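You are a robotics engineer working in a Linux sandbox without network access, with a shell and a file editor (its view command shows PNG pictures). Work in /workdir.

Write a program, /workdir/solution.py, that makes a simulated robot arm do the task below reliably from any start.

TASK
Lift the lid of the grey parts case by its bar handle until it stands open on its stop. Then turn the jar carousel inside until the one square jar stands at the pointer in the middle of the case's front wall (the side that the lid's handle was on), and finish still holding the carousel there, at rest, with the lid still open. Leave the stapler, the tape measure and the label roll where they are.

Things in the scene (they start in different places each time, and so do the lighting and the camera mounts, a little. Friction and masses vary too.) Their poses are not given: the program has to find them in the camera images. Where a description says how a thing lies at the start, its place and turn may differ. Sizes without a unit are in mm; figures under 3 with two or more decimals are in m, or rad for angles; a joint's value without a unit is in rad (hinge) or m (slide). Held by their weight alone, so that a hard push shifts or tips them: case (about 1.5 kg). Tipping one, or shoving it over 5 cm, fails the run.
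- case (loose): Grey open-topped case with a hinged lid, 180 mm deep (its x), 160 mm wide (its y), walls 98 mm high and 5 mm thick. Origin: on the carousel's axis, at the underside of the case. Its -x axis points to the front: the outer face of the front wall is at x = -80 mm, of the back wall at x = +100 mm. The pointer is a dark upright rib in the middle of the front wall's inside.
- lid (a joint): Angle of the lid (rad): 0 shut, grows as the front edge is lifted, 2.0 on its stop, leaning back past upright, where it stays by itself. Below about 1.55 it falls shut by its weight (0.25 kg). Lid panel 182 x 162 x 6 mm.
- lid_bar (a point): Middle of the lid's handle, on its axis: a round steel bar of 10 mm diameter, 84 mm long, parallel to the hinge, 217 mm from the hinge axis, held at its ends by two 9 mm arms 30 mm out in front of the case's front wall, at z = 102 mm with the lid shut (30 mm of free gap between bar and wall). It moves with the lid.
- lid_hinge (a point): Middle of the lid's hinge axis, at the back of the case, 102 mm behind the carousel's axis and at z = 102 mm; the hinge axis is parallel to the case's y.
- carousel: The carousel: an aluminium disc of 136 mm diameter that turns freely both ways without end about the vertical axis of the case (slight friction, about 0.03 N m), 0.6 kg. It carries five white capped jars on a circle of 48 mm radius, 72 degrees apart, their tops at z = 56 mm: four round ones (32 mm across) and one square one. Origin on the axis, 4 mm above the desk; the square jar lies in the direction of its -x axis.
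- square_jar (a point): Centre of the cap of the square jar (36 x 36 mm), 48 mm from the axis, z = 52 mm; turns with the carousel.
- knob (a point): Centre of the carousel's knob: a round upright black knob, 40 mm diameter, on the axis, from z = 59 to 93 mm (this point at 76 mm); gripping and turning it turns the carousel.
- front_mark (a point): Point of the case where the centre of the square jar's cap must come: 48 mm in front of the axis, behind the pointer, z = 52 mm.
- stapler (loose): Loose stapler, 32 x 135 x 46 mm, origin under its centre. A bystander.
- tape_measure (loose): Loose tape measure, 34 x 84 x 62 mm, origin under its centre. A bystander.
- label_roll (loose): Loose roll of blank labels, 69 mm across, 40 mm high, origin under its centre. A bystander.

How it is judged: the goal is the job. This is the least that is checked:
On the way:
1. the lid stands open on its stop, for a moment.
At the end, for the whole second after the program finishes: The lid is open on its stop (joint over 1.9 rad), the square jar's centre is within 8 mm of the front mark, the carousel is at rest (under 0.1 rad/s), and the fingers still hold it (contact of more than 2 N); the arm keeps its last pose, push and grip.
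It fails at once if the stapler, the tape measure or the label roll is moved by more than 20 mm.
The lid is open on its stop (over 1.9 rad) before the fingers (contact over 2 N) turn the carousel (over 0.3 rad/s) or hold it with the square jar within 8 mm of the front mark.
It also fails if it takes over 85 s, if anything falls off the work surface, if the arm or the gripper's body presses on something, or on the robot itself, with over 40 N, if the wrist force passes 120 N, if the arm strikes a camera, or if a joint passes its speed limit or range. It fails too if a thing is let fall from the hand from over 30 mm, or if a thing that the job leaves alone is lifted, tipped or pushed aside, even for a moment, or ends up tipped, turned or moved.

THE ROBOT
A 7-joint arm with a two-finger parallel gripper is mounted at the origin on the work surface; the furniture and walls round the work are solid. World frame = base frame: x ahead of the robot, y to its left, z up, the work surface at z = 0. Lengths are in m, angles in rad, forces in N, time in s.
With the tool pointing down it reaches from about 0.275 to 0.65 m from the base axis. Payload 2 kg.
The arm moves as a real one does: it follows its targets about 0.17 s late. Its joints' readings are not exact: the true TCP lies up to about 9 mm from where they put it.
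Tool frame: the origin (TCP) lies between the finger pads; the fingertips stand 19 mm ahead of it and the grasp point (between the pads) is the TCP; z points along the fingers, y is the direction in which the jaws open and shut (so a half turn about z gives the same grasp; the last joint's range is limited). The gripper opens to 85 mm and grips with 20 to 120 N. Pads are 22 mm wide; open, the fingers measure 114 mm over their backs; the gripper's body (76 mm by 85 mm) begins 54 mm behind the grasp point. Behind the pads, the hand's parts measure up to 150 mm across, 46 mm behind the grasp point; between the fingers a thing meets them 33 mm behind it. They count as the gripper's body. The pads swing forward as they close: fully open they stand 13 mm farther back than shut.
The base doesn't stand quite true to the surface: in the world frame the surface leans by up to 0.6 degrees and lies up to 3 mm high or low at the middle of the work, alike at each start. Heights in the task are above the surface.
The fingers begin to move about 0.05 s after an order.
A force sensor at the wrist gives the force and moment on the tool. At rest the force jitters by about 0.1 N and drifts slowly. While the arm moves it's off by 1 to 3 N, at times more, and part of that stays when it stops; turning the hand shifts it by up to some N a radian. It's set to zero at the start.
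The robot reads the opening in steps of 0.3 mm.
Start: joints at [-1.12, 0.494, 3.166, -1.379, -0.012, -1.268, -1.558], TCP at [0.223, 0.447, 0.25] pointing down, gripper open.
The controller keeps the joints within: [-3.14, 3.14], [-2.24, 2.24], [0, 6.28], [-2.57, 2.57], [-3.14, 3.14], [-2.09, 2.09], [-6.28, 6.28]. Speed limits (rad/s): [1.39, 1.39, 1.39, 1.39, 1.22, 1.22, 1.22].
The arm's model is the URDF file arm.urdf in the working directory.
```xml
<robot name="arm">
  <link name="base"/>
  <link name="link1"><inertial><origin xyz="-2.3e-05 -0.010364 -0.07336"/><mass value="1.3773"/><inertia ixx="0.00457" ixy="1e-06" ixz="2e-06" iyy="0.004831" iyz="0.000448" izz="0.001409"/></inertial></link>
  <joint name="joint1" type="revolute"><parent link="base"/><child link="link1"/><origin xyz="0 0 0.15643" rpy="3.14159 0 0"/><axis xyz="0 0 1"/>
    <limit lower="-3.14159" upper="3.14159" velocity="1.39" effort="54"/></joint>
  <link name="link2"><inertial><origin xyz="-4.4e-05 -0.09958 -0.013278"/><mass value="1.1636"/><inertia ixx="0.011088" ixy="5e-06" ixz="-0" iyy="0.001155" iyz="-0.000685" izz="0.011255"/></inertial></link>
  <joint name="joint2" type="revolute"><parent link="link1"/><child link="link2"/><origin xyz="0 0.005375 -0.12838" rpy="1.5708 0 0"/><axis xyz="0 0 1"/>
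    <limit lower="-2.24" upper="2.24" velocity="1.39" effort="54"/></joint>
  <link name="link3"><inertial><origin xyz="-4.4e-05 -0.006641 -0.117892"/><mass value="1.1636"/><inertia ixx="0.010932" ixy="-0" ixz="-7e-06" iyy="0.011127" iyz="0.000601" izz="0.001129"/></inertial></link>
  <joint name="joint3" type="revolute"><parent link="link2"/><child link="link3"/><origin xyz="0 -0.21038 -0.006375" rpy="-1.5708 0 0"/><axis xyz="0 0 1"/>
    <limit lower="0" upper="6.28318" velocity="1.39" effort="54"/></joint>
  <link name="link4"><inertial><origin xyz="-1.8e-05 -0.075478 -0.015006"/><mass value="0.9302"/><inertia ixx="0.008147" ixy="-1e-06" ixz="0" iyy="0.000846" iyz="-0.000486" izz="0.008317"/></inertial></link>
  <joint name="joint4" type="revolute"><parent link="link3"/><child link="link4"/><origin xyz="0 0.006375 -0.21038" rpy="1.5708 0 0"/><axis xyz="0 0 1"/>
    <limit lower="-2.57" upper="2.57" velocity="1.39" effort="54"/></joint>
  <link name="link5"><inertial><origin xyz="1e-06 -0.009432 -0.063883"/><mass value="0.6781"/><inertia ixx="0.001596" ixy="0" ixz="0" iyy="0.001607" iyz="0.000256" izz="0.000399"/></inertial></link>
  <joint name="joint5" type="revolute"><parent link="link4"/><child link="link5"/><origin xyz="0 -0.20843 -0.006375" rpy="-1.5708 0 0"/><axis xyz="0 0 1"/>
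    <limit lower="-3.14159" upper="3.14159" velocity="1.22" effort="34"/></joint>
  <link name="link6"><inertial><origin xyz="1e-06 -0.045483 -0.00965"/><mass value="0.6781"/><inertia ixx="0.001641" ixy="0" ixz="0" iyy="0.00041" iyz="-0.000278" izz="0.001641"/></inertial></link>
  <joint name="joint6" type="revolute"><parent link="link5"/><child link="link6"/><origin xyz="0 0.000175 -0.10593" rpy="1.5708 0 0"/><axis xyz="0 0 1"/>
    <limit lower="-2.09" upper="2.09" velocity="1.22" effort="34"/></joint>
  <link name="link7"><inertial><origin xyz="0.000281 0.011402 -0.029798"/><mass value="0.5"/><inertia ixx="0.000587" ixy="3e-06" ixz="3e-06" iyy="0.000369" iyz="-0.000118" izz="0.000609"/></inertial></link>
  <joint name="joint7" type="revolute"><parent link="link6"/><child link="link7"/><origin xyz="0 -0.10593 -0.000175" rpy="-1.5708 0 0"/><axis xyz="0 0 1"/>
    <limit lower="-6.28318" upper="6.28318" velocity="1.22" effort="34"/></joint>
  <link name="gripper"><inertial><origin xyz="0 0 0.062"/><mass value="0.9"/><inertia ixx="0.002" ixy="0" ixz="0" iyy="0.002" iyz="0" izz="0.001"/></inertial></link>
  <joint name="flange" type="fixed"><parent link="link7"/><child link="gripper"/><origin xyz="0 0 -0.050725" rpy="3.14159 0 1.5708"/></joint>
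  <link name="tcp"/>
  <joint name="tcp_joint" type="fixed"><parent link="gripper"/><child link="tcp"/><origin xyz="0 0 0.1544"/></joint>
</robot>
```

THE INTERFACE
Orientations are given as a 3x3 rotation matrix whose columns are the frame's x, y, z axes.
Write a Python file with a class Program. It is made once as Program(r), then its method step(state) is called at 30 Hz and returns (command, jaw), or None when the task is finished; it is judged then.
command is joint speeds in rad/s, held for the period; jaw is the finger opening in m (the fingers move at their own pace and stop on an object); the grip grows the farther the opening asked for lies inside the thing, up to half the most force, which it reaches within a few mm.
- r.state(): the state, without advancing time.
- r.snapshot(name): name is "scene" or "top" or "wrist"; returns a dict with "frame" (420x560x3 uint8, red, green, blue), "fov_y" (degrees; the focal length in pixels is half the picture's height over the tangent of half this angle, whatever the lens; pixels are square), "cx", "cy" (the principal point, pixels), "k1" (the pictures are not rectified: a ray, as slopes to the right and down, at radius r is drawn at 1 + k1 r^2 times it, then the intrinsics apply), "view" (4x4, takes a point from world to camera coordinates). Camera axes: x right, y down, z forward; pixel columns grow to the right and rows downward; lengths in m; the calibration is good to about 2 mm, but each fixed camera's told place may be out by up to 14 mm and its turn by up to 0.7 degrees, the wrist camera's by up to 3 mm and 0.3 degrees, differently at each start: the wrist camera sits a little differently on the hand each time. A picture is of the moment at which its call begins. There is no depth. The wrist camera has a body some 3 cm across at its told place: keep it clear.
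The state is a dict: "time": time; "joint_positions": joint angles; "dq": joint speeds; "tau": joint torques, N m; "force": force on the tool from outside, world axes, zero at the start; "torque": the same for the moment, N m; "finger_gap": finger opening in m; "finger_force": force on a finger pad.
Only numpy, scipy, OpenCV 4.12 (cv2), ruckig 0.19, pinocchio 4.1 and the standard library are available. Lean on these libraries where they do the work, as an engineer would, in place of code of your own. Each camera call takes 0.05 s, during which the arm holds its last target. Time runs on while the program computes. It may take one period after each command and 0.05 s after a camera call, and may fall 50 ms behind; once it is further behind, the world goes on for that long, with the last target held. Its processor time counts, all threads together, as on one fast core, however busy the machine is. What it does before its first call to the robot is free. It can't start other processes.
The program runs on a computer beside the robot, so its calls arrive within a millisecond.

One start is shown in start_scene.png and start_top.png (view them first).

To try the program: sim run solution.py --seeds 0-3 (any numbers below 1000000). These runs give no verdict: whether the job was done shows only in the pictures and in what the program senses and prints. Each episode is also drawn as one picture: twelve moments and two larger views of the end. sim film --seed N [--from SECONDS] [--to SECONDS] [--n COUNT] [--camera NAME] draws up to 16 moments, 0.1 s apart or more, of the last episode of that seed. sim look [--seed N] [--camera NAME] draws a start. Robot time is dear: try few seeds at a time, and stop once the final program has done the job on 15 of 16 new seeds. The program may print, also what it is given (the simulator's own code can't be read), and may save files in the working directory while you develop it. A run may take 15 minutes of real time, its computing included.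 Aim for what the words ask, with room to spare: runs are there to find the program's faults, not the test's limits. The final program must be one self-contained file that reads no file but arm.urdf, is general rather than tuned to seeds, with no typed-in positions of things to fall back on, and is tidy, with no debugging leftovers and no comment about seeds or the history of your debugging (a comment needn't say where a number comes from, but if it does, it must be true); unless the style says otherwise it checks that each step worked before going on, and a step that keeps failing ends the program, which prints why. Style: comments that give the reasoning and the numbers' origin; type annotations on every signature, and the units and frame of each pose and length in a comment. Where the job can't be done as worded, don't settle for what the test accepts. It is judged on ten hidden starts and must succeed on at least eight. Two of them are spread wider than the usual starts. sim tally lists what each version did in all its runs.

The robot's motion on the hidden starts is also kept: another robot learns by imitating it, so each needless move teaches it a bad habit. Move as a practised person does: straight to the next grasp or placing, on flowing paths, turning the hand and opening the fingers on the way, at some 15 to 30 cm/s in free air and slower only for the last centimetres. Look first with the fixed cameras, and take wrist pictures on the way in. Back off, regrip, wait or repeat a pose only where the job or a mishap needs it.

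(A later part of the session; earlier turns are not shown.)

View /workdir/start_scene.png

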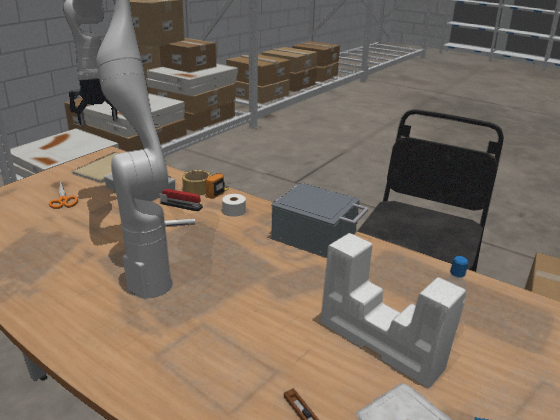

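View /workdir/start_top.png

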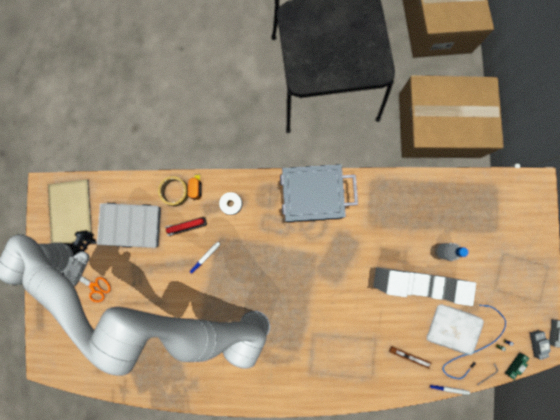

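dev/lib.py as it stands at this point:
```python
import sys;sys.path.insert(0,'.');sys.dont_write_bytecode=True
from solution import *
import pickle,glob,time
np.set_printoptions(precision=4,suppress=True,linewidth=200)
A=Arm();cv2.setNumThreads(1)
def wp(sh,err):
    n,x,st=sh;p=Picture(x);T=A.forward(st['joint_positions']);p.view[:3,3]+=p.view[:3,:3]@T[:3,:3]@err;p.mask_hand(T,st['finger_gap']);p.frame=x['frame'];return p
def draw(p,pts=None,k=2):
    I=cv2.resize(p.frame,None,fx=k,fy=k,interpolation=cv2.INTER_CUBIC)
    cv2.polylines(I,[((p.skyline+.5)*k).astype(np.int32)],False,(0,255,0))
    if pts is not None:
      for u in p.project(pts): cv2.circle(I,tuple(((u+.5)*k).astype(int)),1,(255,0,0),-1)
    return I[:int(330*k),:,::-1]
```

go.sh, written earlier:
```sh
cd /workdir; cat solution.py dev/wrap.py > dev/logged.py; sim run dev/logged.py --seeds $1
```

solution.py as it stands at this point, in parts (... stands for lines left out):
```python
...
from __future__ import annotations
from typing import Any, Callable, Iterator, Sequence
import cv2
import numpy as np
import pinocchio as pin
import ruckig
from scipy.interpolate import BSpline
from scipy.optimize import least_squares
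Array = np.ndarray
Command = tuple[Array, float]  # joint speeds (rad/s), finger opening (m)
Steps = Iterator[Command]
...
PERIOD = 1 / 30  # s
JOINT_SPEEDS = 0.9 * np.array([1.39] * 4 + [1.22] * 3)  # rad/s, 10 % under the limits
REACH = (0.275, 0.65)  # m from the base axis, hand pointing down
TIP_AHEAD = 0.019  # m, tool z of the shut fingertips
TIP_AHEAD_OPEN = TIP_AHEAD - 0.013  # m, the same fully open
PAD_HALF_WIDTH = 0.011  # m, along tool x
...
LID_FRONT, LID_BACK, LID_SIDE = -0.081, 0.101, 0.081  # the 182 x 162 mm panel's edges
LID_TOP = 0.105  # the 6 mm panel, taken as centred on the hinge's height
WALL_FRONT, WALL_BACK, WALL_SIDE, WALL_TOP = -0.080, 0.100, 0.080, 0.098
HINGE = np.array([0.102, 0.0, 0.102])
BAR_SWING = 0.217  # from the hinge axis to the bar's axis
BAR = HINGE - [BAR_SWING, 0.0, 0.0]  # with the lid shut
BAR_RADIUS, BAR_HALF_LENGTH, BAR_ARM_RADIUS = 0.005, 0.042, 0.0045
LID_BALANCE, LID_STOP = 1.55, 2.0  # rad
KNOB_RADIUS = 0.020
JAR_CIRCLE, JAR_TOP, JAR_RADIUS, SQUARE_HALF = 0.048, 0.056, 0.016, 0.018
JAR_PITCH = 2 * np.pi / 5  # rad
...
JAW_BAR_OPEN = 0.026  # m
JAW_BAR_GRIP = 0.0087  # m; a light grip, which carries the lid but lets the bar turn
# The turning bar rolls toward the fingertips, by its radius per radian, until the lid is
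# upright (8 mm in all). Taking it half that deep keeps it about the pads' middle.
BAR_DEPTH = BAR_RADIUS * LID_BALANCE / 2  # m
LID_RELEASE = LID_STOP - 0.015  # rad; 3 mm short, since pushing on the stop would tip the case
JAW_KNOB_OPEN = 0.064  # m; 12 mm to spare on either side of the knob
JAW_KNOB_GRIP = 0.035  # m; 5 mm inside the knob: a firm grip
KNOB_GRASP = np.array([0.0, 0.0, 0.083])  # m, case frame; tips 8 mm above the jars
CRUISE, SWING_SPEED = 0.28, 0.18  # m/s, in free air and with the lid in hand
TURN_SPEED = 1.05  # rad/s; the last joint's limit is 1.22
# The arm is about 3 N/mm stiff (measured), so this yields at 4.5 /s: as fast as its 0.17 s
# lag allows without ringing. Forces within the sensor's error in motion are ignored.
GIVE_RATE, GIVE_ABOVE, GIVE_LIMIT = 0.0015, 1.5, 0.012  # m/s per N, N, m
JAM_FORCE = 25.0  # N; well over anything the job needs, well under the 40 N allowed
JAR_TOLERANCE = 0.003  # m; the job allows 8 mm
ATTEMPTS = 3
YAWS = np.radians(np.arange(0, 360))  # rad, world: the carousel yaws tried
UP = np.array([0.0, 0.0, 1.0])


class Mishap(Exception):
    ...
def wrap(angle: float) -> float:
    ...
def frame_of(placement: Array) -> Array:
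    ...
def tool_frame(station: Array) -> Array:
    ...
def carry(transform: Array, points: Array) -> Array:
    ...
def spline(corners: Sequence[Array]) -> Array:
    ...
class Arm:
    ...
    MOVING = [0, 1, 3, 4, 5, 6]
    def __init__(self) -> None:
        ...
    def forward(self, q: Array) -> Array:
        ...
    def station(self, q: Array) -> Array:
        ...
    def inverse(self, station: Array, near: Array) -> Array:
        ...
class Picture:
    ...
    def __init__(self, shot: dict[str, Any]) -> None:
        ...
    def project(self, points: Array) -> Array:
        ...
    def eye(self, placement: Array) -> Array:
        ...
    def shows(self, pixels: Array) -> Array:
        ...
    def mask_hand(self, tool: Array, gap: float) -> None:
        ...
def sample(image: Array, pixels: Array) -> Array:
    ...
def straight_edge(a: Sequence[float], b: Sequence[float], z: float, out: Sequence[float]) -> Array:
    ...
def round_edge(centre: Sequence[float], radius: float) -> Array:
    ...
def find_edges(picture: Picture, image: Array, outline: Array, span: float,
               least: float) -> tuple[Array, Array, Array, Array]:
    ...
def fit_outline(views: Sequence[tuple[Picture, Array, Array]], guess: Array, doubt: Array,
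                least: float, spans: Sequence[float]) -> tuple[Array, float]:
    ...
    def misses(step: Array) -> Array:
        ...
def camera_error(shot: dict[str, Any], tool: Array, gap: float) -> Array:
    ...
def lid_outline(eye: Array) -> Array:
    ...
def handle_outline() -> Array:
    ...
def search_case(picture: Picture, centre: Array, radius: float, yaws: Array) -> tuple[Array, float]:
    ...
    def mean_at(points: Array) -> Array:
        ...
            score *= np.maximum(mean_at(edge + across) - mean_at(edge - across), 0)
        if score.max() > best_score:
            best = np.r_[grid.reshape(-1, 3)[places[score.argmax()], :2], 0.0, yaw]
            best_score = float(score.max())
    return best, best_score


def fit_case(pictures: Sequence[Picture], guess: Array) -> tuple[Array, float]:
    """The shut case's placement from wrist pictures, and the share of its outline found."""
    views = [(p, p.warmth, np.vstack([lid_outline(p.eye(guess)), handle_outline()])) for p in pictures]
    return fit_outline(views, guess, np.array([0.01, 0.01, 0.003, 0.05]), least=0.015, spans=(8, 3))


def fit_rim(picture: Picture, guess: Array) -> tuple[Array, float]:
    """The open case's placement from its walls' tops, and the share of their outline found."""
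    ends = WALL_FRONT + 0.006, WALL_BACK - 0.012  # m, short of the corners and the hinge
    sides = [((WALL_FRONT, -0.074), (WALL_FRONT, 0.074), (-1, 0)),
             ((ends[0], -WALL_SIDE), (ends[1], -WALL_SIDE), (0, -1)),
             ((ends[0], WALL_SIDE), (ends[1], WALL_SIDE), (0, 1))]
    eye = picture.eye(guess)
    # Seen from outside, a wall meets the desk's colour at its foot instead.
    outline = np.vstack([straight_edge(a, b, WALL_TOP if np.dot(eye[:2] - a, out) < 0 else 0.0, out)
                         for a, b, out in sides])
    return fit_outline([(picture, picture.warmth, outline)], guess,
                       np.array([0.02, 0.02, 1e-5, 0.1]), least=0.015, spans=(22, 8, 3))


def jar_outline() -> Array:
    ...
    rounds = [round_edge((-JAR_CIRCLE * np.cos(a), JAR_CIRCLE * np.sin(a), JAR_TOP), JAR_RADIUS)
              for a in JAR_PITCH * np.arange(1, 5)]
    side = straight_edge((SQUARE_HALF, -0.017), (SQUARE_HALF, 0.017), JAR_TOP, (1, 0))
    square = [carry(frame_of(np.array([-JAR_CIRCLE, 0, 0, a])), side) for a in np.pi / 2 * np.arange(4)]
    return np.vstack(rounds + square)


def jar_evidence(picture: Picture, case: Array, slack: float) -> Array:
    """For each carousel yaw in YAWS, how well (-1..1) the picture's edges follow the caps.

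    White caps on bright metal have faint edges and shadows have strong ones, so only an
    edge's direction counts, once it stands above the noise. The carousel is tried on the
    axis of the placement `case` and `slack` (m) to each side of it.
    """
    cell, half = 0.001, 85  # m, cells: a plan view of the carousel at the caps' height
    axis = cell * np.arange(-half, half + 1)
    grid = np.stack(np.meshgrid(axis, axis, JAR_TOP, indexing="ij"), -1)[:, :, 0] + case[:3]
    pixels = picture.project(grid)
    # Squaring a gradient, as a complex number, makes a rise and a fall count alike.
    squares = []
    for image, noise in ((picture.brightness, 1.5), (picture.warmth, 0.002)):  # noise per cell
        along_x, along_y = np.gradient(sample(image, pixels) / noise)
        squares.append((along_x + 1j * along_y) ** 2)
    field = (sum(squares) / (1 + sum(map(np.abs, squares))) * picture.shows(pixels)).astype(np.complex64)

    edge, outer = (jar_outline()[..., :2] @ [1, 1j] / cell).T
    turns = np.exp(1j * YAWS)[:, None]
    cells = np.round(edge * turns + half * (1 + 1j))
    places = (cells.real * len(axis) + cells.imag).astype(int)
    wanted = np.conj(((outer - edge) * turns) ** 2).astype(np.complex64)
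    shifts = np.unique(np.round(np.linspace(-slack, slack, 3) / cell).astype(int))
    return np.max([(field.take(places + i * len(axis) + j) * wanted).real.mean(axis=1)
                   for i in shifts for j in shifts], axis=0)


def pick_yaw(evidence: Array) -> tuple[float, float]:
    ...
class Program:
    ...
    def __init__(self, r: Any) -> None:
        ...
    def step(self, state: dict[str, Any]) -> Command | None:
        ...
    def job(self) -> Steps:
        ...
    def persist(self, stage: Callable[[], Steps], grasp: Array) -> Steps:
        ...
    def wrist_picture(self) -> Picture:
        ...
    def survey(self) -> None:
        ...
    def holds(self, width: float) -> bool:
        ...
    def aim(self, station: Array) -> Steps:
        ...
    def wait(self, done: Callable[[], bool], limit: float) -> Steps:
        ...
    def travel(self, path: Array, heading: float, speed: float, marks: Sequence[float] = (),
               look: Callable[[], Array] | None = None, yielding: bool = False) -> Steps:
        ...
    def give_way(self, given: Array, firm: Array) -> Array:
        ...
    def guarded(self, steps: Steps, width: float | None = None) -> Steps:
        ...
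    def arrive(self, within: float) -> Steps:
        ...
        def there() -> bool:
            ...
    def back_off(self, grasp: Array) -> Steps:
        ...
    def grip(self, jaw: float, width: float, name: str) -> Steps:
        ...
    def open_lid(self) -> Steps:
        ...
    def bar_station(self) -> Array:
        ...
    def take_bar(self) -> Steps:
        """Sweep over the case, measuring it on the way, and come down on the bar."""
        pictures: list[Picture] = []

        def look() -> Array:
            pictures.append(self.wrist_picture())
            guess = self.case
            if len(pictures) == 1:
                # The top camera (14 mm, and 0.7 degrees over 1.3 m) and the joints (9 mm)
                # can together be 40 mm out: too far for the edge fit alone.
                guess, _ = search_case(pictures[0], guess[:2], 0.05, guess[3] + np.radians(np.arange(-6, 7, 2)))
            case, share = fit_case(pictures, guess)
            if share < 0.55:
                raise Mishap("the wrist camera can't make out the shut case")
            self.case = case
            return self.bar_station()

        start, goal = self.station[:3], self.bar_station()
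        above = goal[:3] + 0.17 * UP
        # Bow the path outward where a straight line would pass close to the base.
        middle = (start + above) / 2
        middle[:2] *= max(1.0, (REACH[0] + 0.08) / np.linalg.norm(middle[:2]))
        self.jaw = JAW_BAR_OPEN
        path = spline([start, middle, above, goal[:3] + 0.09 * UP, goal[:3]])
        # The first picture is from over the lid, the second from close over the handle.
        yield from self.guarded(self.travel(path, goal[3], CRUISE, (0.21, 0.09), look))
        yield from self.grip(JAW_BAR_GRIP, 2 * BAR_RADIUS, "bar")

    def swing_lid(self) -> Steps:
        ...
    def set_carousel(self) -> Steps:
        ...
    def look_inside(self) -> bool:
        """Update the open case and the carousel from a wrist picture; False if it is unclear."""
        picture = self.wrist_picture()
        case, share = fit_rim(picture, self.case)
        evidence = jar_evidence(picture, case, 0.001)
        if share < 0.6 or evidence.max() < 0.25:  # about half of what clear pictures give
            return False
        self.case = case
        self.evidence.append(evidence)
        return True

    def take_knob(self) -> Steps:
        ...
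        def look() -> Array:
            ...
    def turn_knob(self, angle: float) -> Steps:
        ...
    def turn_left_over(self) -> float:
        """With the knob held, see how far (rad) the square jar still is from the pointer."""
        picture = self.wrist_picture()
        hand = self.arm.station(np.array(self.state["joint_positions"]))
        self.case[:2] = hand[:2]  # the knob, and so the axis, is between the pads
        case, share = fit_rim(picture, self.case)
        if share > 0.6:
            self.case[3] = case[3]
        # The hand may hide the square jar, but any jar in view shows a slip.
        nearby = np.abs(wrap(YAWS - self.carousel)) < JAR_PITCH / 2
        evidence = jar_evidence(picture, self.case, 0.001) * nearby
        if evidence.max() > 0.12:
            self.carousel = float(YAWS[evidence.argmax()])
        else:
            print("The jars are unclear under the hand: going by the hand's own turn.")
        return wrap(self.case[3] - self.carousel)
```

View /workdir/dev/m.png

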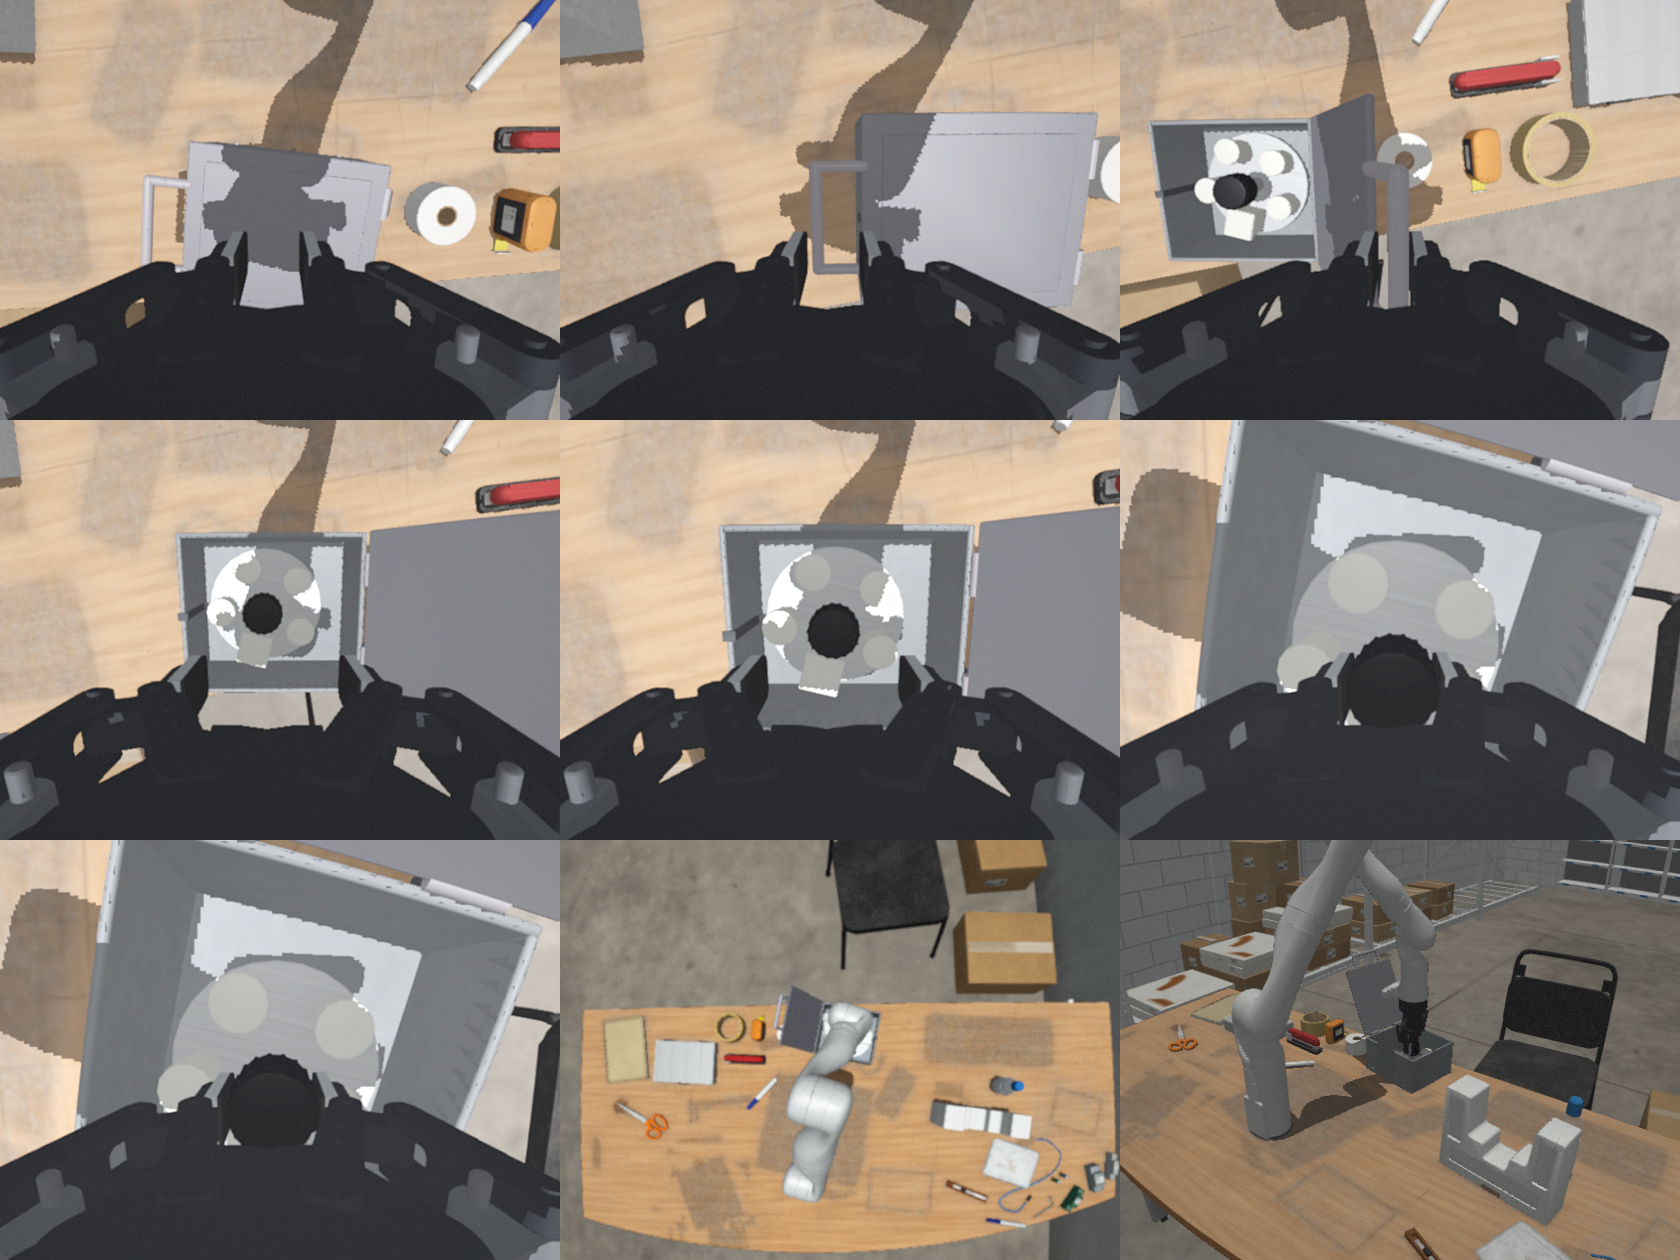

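```bash
cd /workdir; python - <<'E'
s=open('solution.py').read()
def R(a,b):
    global s
    assert s.count(a)==1,a
    s=s.replace(a,b)
R('''def fit_rim(picture: Picture, guess: Array) -> tuple[Array, float]:
    """The open case's placement from its walls' tops, and the share of their outline found."""''',
'''def fit_rim(picture: Picture, guess: Array, height_doubt: float) -> tuple[Array, float]:
    """The open case's placement from its walls' tops, and the share of their outline found.

    `height_doubt` (m) is the standard error granted to the guess's z.
    """''')
R('np.array([0.02, 0.02, 1e-5, 0.1])','np.array([0.02, 0.02, height_doubt, 0.1])')
R('''        case, share = fit_rim(picture, self.case)
        evidence = jar_evidence(picture, case, 0.001)''','''        case, share = fit_rim(picture, self.case, 1e-5)  # one far view can't better the height
        evidence = jar_evidence(picture, case)''')
R('fit_rim(picture, self.case)\n','fit_rim(picture, self.case, 0.005)  # this close, 1 mm of height shows\n')
R('jar_evidence(picture, self.case, 0.001)','jar_evidence(picture, self.case)')
R('case: Array, slack: float)','case: Array)')
R('and `slack` (m) to each side of it.','and up to 2 mm off it, as the fit may be.')
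R('shifts = np.unique(np.round(np.linspace(-slack, slack, 3) / cell).astype(int))','shifts = range(-2, 3)  # cells')
R('JAW_KNOB_GRIP = 0.035  # m; 5 mm inside the knob: a firm grip','JAW_KNOB_GRIP = 0.037  # m; 3 mm inside the knob: ample against 0.03 N m of friction')
open('solution.py','w').write(s)
E
sed -i "s/'pick_yaw',//" dev/wrap.py
cat > dev/ends.py <<'E'
from lib import *
rows=[]
for f in sys.argv[1:]:
    d=pickle.load(open(f,'rb'));S=d['shots'];W=[x['frame'][:315] for n,x,st in S if n=='wrist']
    sc=cv2.resize(S[-1][1]['frame'][80:290,200:410],(315,315))
    rows.append(np.hstack([W[3][:,:360],W[-4][:,130:430],W[-1],sc]))
    F=np.array([np.linalg.norm(l[0]['force']) for l in d['log']]);st=d['log'][-1][0]
    print(f,'Fmax %.1f at %.1f'%(F.max(),d['log'][F.argmax()][0]['time']),'end grip %.0f'%st['finger_force'],st['force'])
cv2.imwrite('dev/m.png',np.vstack(rows)[:,:,::-1])
E
sh dev/go.sh 4-7 | tee dev/out.txt; python dev/ends.py $(grep -o 'dev/log.*pkl' dev/out.txt)
```

View /workdir/dev/m.png

```text
seed 4: ran (15.22 s)
  peaks (forces smoothed over 0.04 s; joint_speed as a share of its limit): {'wrist_N': 6.25, 'joint_speed': 0.86}
  printed:
    search_case (array([ 0.405 , -0.162 ,  0.    ,  1.3265]), 0.6747093723131172) 84 ms
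    camera_error [ 0.0001 -0.0003  0.0015] 20 ms
    search_case (array([ 0.411 , -0.159 ,  0.    ,  1.3963]), 0.11570875114456758) 4 ms
    fit_case (array([ 0.417 , -0.1568,  0.011 ,  1.3359]), 0.9428571428571428) 4 ms
    fit_case (array([ 0.418 , -0.1612, -0.0007,  1.3527]), 0.9669421487603306) 12 ms
    fit_rim (array([ 0.419 , -0.1605, -0.0007,  1.3537]), 0.987012987012987) 8 ms
      jar 284 0.64 lead 0.102
    fit_rim (array([ 0.4194, -0.1597, -0.0007,  1.355 ]), 0.989247311827957) 12 ms
      jar 287 0.693 lead 0.13
    fit_rim (array([ 0.42  , -0.1595, -0.0007,  1.3557]), 0.9836065573770492) 12 ms
      jar 285 0.725 lead 0.14
    fit_rim (array([ 0.4222, -0.1608, -0.003 ,  1.3523]), 0.984375) 12 ms
      jar 78 0.329 lead 0.029
    LEFT deg -0.5197042623777397 expected (np.float64(77.67352244115), np.float64(77.67352244115001)) q [ 0.3516  0.6132  3.1659 -1.8041 -0.0211 -0.7245  1.2631]
    The lid is open and the square jar is held at the pointer.
    dev/log_27368.pkl
seed 5: ran (14.08 s)
  peaks (forces smoothed over 0.04 s; joint_speed as a share of its limit): {'wrist_N': 6.71, 'joint_speed': 0.86}
  printed:
    search_case (array([ 0.387 , -0.24  ,  0.    ,  1.5359]), 0.6399048072287172) 92 ms
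    camera_error [-0.0014 -0.0011 -0.    ] 20 ms
    search_case (array([ 0.393 , -0.234 ,  0.    ,  1.5359]), 0.22207987272415686) 4 ms
    fit_case (array([ 0.393 , -0.2342, -0.0011,  1.5217]), 0.7889908256880734) 8 ms
    fit_case (array([ 0.394 , -0.2343, -0.001 ,  1.5229]), 0.8724489795918368) 8 ms
    fit_rim (array([ 0.3937, -0.2324, -0.001 ,  1.5157]), 0.9868421052631579) 12 ms
      jar 152 0.615 lead 0.091
    fit_rim (array([ 0.3952, -0.2318, -0.001 ,  1.5162]), 0.9239130434782609) 10 ms
      jar 153 0.698 lead 0.135
    fit_rim (array([ 0.3959, -0.2319, -0.001 ,  1.5166]), 0.9672131147540983) 12 ms
      jar 153 0.764 lead 0.187
    fit_rim (array([ 0.3968, -0.2374, -0.0024,  1.5169]), 1.0) 8 ms
      jar 86 0.394 lead 0.021
    LEFT deg 0.9101522414491979 expected (np.float64(86.89218926962472), np.float64(86.89218926962472)) q [ 0.5162  0.6271  3.1659 -1.7754 -0.0212 -0.7394 -2.2209]
    The lid is open and the square jar is held at the pointer.
    dev/log_33266.pkl
seed 6: ran (13.78 s)
  peaks (forces smoothed over 0.04 s; joint_speed as a share of its limit): {'wrist_N': 6.69, 'joint_speed': 0.86}
  printed:
    search_case (array([ 0.399 , -0.21  ,  0.    ,  1.5359]), 0.6624269339520978) 95 ms
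    camera_error [ 0.001  -0.0012 -0.0032] 24 ms
    search_case (array([ 0.399, -0.198,  0.   ,  1.501]), 0.3029386828346521) 4 ms
    fit_case (array([ 0.4002, -0.1981, -0.0007,  1.4973]), 0.8230088495575221) 12 ms
    fit_case (array([ 0.4009, -0.1981, -0.001 ,  1.498 ]), 0.9458128078817734) 12 ms
    fit_rim (array([ 0.4006, -0.1977, -0.001 ,  1.4966]), 0.987012987012987) 8 ms
      jar 31 0.63 lead 0.135
    fit_rim (array([ 0.4014, -0.1966, -0.001 ,  1.4971]), 0.9894736842105263) 12 ms
      jar 31 0.652 lead 0.107
    fit_rim (array([ 0.4019, -0.1964, -0.001 ,  1.4985]), 0.967741935483871) 8 ms
      jar 32 0.708 lead 0.166
    fit_rim (array([ 0.4031, -0.1978, -0.0026,  1.4943]), 0.9848484848484849) 8 ms
      jar 84 0.287 lead 0.038
    LEFT deg 1.61675700757102 expected (np.float64(85.85683671952951), np.float64(85.85683671952951)) q [ 0.4422  0.6087  3.1659 -1.8152 -0.0211 -0.718  -0.2082]
    The lid is open and the square jar is held at the pointer.
    dev/log_31143.pkl
seed 7: ran (14.9 s, 0.05 s of it while the program computed)
  peaks (forces smoothed over 0.04 s; joint_speed as a share of its limit): {'wrist_N': 7.51, 'joint_speed': 0.86}
  printed:
    search_case (array([ 0.384 , -0.183 ,  0.    ,  1.0472]), 0.7381888170424631) 94 ms
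    camera_error [ 0.001   0.0006 -0.0016] 15 ms
    search_case (array([ 0.375 , -0.174 ,  0.    ,  1.0821]), 0.12548430974948133) 4 ms
    fit_case (array([ 0.3798, -0.1707,  0.012 ,  1.0511]), 0.9722222222222222) 8 ms
    fit_case (array([ 0.3805, -0.1765, -0.0013,  1.0555]), 0.9921875) 15 ms
    fit_rim (array([ 0.3814, -0.1766, -0.0013,  1.0568]), 0.987012987012987) 12 ms
      jar 190 0.752 lead 0.134
    fit_rim (array([ 0.3815, -0.1759, -0.0013,  1.0592]), 0.9893617021276596) 8 ms
      jar 188 0.68 lead 0.142
    fit_rim (array([ 0.382 , -0.1758, -0.0013,  1.0602]), 0.9672131147540983) 8 ms
      jar 189 0.724 lead 0.201
    fit_rim (array([ 0.3819, -0.1776, -0.0031,  1.05  ]), 1.0) 8 ms
      jar 349 0.367 lead 0.012
    LEFT deg -0.8409577014892393 expected (np.float64(60.744782051042115), np.float64(60.74478205104213)) q [ 0.4178  0.5668  3.1659 -1.9074 -0.0211 -0.6677 -3.8696]
    The lid is open and the square jar is held at the pointer.
    dev/log_06867.pkl
seed 4 drawn, picture: /workdir/pics/film_9_4.png
seed 5 drawn, picture: /workdir/pics/film_9_5.png
seed 6 drawn, picture: /workdir/pics/film_9_6.png
seed 7 drawn, picture: /workdir/pics/film_9_7.png
4 run
dev/log_27368.pkl Fmax 14.4 at 10.4 end grip 60 [ 1.7264 -0.6833 -0.0328]
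dev/log_33266.pkl Fmax 15.3 at 10.7 end grip 60 [ 0.9324 -0.2275  2.4433]
dev/log_31143.pkl Fmax 15.0 at 10.6 end grip 60 [-0.4828 -1.5657  0.5907]
dev/log_06867.pkl Fmax 16.5 at 10.5 end grip 60 [ 0.2872 -1.5435  1.9368]
```

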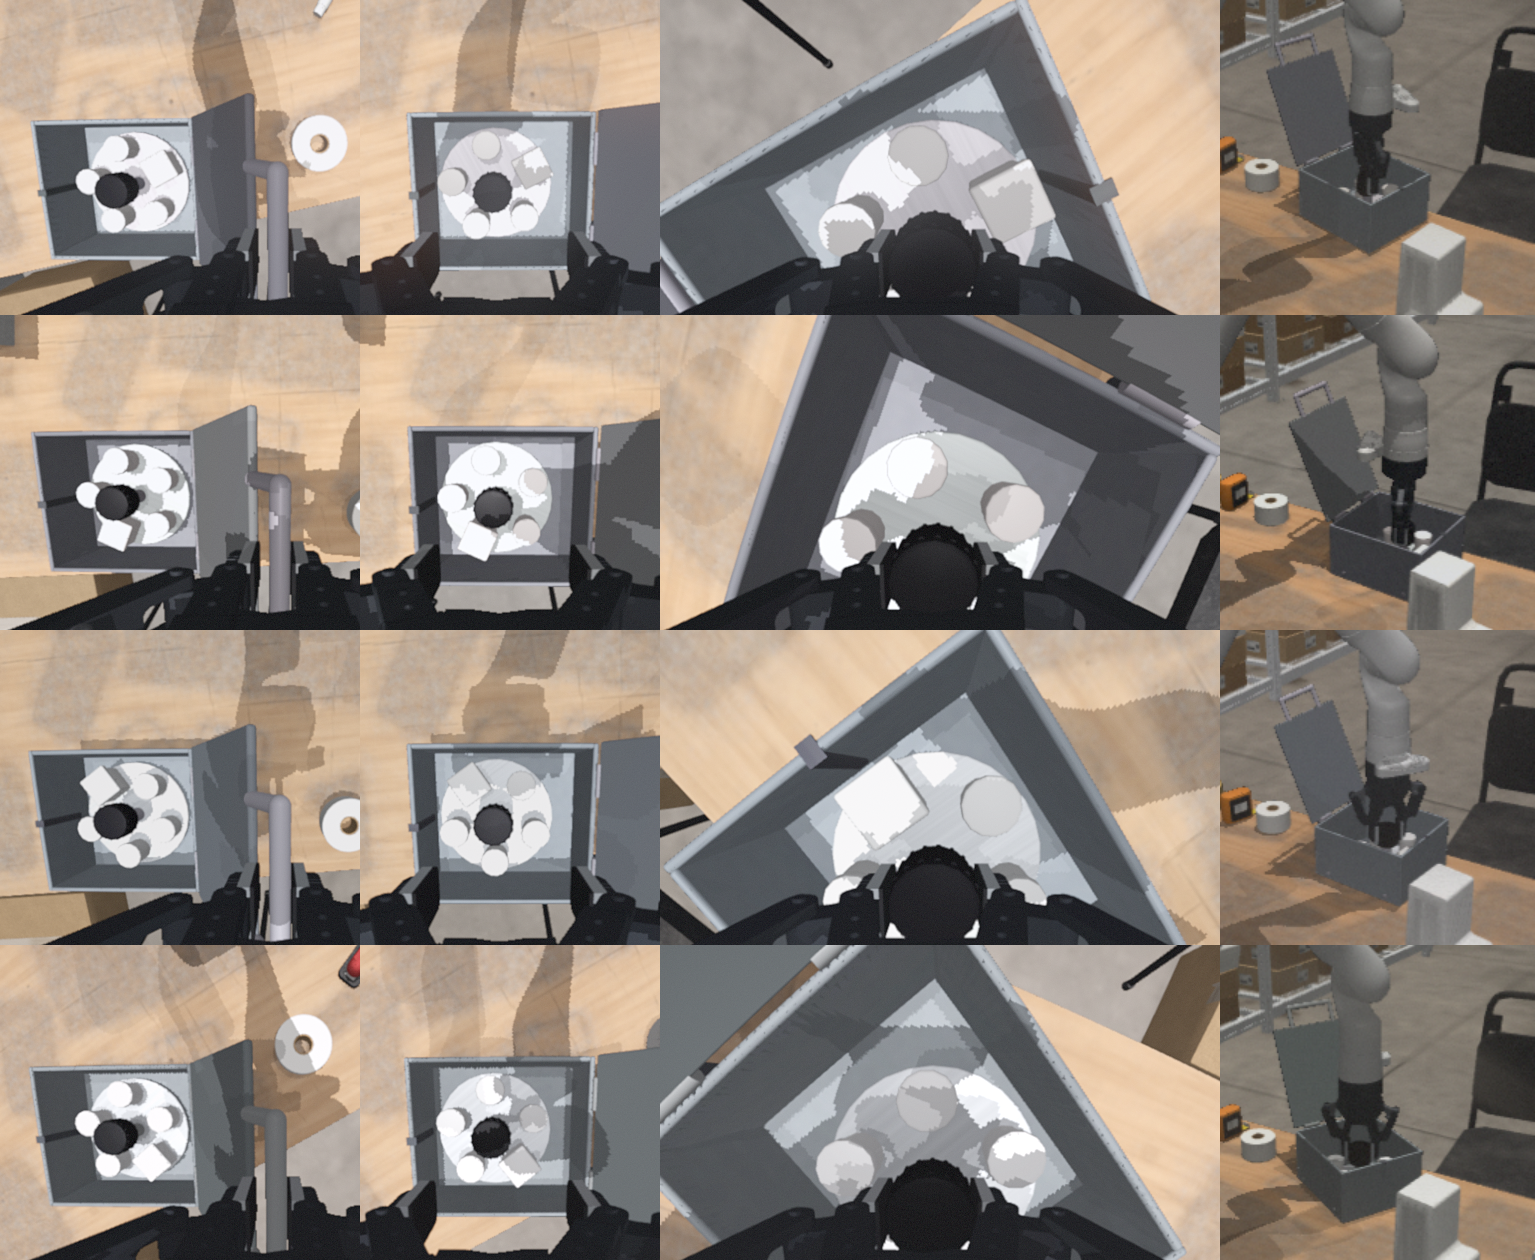

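```bash
cd /workdir; python - <<'E'
s=open('solution.py').read()
def R(a,b):
    global s
    assert s.count(a)==1,a
    s=s.replace(a,b)
def B(a,b,n):
    global s
    i=s.index(a);j=s.index(b,i) if b else len(s)
    s=s[:i]+n+s[j:]
B('def fit_case','def fit_rim','''def fit_case(pictures: Sequence[Picture], guess: Array) -> tuple[Array, float]:
    """The shut case's placement from wrist pictures, and the share of its outline found."""
    height_doubt = 0.003  # m, the desk's tolerance
    if len(pictures) == 1:
        # The top camera (14 mm, and 0.7 degrees over 1.3 m) and the joints (9 mm) can
        # together put the guess 40 mm out: too far for the edge fit alone.
        guess, _ = search_case(pictures[0], guess[:2], 0.05, guess[3] + np.radians(np.arange(-6, 7, 2)))
        height_doubt = 1e-5  # it takes two views to tell the height
    views = [(p, p.warmth, np.vstack([lid_outline(p.eye(guess)), handle_outline()])) for p in pictures]
    return fit_outline(views, guess, np.array([0.01, 0.01, height_doubt, 0.05]),
                       least=0.015, spans=(16, 8, 3))


''')
B('            pictures.append(self.wrist','        start, goal =','''            pictures.append(self.wrist_picture())
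            case, share = fit_case(pictures, self.case)
            if share < 0.55:  # clear pictures give over 0.7
                raise Mishap("the wrist camera can't make out the shut case")
            shift, self.case = np.linalg.norm((case - self.case)[:2]), case
            if len(pictures) > 1 and shift > 0.015:  # m; more can't be made up before the bar
                raise Mishap("the two looks at the case disagree")
            return self.bar_station()

''')
R('(0.21, 0.09)','(0.19, 0.09)')
R('JAM_FORCE = 25.0  # N; well over anything the job needs, well under the 40 N allowed','JAM_FORCE = 30.0  # N; well over anything the job needs, and under the 40 N allowed')
open('solution.py','w').write(s)
E
cat > dev/stress.py <<'E'
from lib import *
rg=np.random.default_rng(0)
for f in sorted(glob.glob('dev/log_*.pkl')):
    d=pickle.load(open(f,'rb'));S=d['shots'];P=[wp(x,d['err']) for x in S[2:4]]
    c,_=search_case(Picture(S[0][1]),np.zeros(2),.65,np.radians(np.arange(0,360,4)))
    ref,_=fit_case(P,fit_case(P[:1],c)[0]);o=[]
    for i in range(30):
        g=ref+rg.uniform(-1,1,4)*[.04,.04,0,.08];a,s1=fit_case(P[:1],g);b,s2=fit_case(P,a)
        o.append([np.linalg.norm((a-ref)[:2]),np.linalg.norm((b-ref)[:3]),abs(b-ref)[3],-s1,-s2])
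    print(f,ref,np.max(o,0))
E
python dev/stress.py
cat solution.py dev/wrap.py > dev/fault.py; cat >> dev/fault.py <<'E'
_Q=Program
class Program(_Q):
    n=0;k=0;j=0
    def swing_lid(s):
        s.n+=1
        for i,c in enumerate(super().swing_lid()):
            if s.n==1 and i==1: s.jaw=.02
            yield c
    def grip(s,jaw,w,name):
        if name=='knob':
            s.k+=1
            if s.k==1: jaw=.05
        yield from super().grip(jaw,w,name)
    def turn_knob(s,a):
        s.j+=1;e=.25*(s.j==1)
        yield from super().turn_knob(a+e);s.carousel-=e
E
sim run dev/fault.py --seeds 8
```

```text
dev/log_06867.pkl [ 0.3804 -0.1766 -0.0014  1.0553] [ 0.0746  0.0847  0.0086 -0.234  -0.1276]
dev/log_27368.pkl [ 0.418  -0.1613 -0.001   1.3529] [ 0.0032  0.0001  0.0002 -0.8571 -0.9421]
dev/log_31143.pkl [ 0.4009 -0.1981 -0.001   1.4978] [ 0.0017  0.0003  0.0017 -0.8142 -0.9068]
dev/log_33266.pkl [ 0.394  -0.2343 -0.0009  1.5229] [ 0.0012  0.0001  0.0003 -0.789  -0.8418]
dev/log_68054.pkl [ 0.3996 -0.1242 -0.0013  1.3814] [ 0.0011  0.0001  0.0002 -0.9286 -0.9735]
seed 8: ran (24.75 s)
  peaks (forces smoothed over 0.04 s; joint_speed as a share of its limit): {'wrist_N': 7.9, 'joint_speed': 0.86}
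  printed:
    search_case (array([ 0.36  , -0.246 ,  0.    ,  1.1868]), 0.7674217091432922) 80 ms
    camera_error [ 0.0016  0.0007 -0.0016] 12 ms
    search_case (array([ 0.36  , -0.231 ,  0.    ,  1.1868]), 0.24808455678521568) 4 ms
    fit_case (array([ 0.3634, -0.2337, -0.    ,  1.1504]), 0.7924528301886793) 12 ms
    fit_case (array([ 0.3617, -0.2322, -0.0013,  1.184 ]), 0.9133333333333333) 16 ms
    Trying again: the fingers lost their hold.
    search_case (array([ 0.3617, -0.2322,  0.    ,  1.184 ]), 0.4881844495420502) 4 ms
    fit_case (array([ 0.3619, -0.2315, -0.    ,  1.186 ]), 1.0) 16 ms
    fit_case (array([ 0.362 , -0.2315, -0.0012,  1.1866]), 1.0) 12 ms
    fit_rim (array([ 0.3604, -0.2296, -0.0012,  1.1835]), 0.987012987012987) 12 ms
      jar 342 0.691 lead 0.106
    fit_rim (array([ 0.3616, -0.2299, -0.0012,  1.1885]), 0.6989247311827957) 8 ms
      jar 343 0.769 lead 0.152
    fit_rim (array([ 0.3623, -0.2298, -0.0012,  1.1876]), 0.9672131147540983) 8 ms
      jar 344 0.758 lead 0.149
    Trying again: the fingers missed the knob.
    fit_rim (array([ 0.3616, -0.2299, -0.0012,  1.1863]), 0.8085106382978723) 8 ms
      jar 343 0.743 lead 0.128
    fit_rim (array([ 0.3618, -0.2298, -0.0012,  1.1873]), 0.7333333333333333) 8 ms
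      jar 342 0.756 lead 0.148
    fit_rim (array([ 0.3623, -0.2298, -0.0012,  1.1874]), 0.9672131147540983) 8 ms
      jar 342 0.766 lead 0.158
    fit_rim (array([ 0.3629, -0.2322, -0.0034,  1.1877]), 0.9852941176470589) 12 ms
      jar 83 0.384 lead 0.085
    LEFT deg -14.9469915744255 expected (np.float64(68.03566061573406), np.float64(68.03566061573403)) q [ 0.5543  0.5795  3.1659 -1.8794 -0.0211 -0.6829  0.3876]
    fit_rim (array([ 0.3627, -0.232 , -0.0034,  1.1857]), 0.9852941176470589) 12 ms
      jar 68 0.355 lead 0.055
    LEFT deg -0.06398165764012342 expected (np.float64(68.0530084255745), np.float64(68.05300842557452)) q [ 0.5547  0.5798  3.1659 -1.8787 -0.0211 -0.6833  0.1271]
    The lid is open and the square jar is held at the pointer.
    dev/log_87300.pkl
seed 8 drawn, picture: /workdir/pics/film_10_8.png
1 run
```

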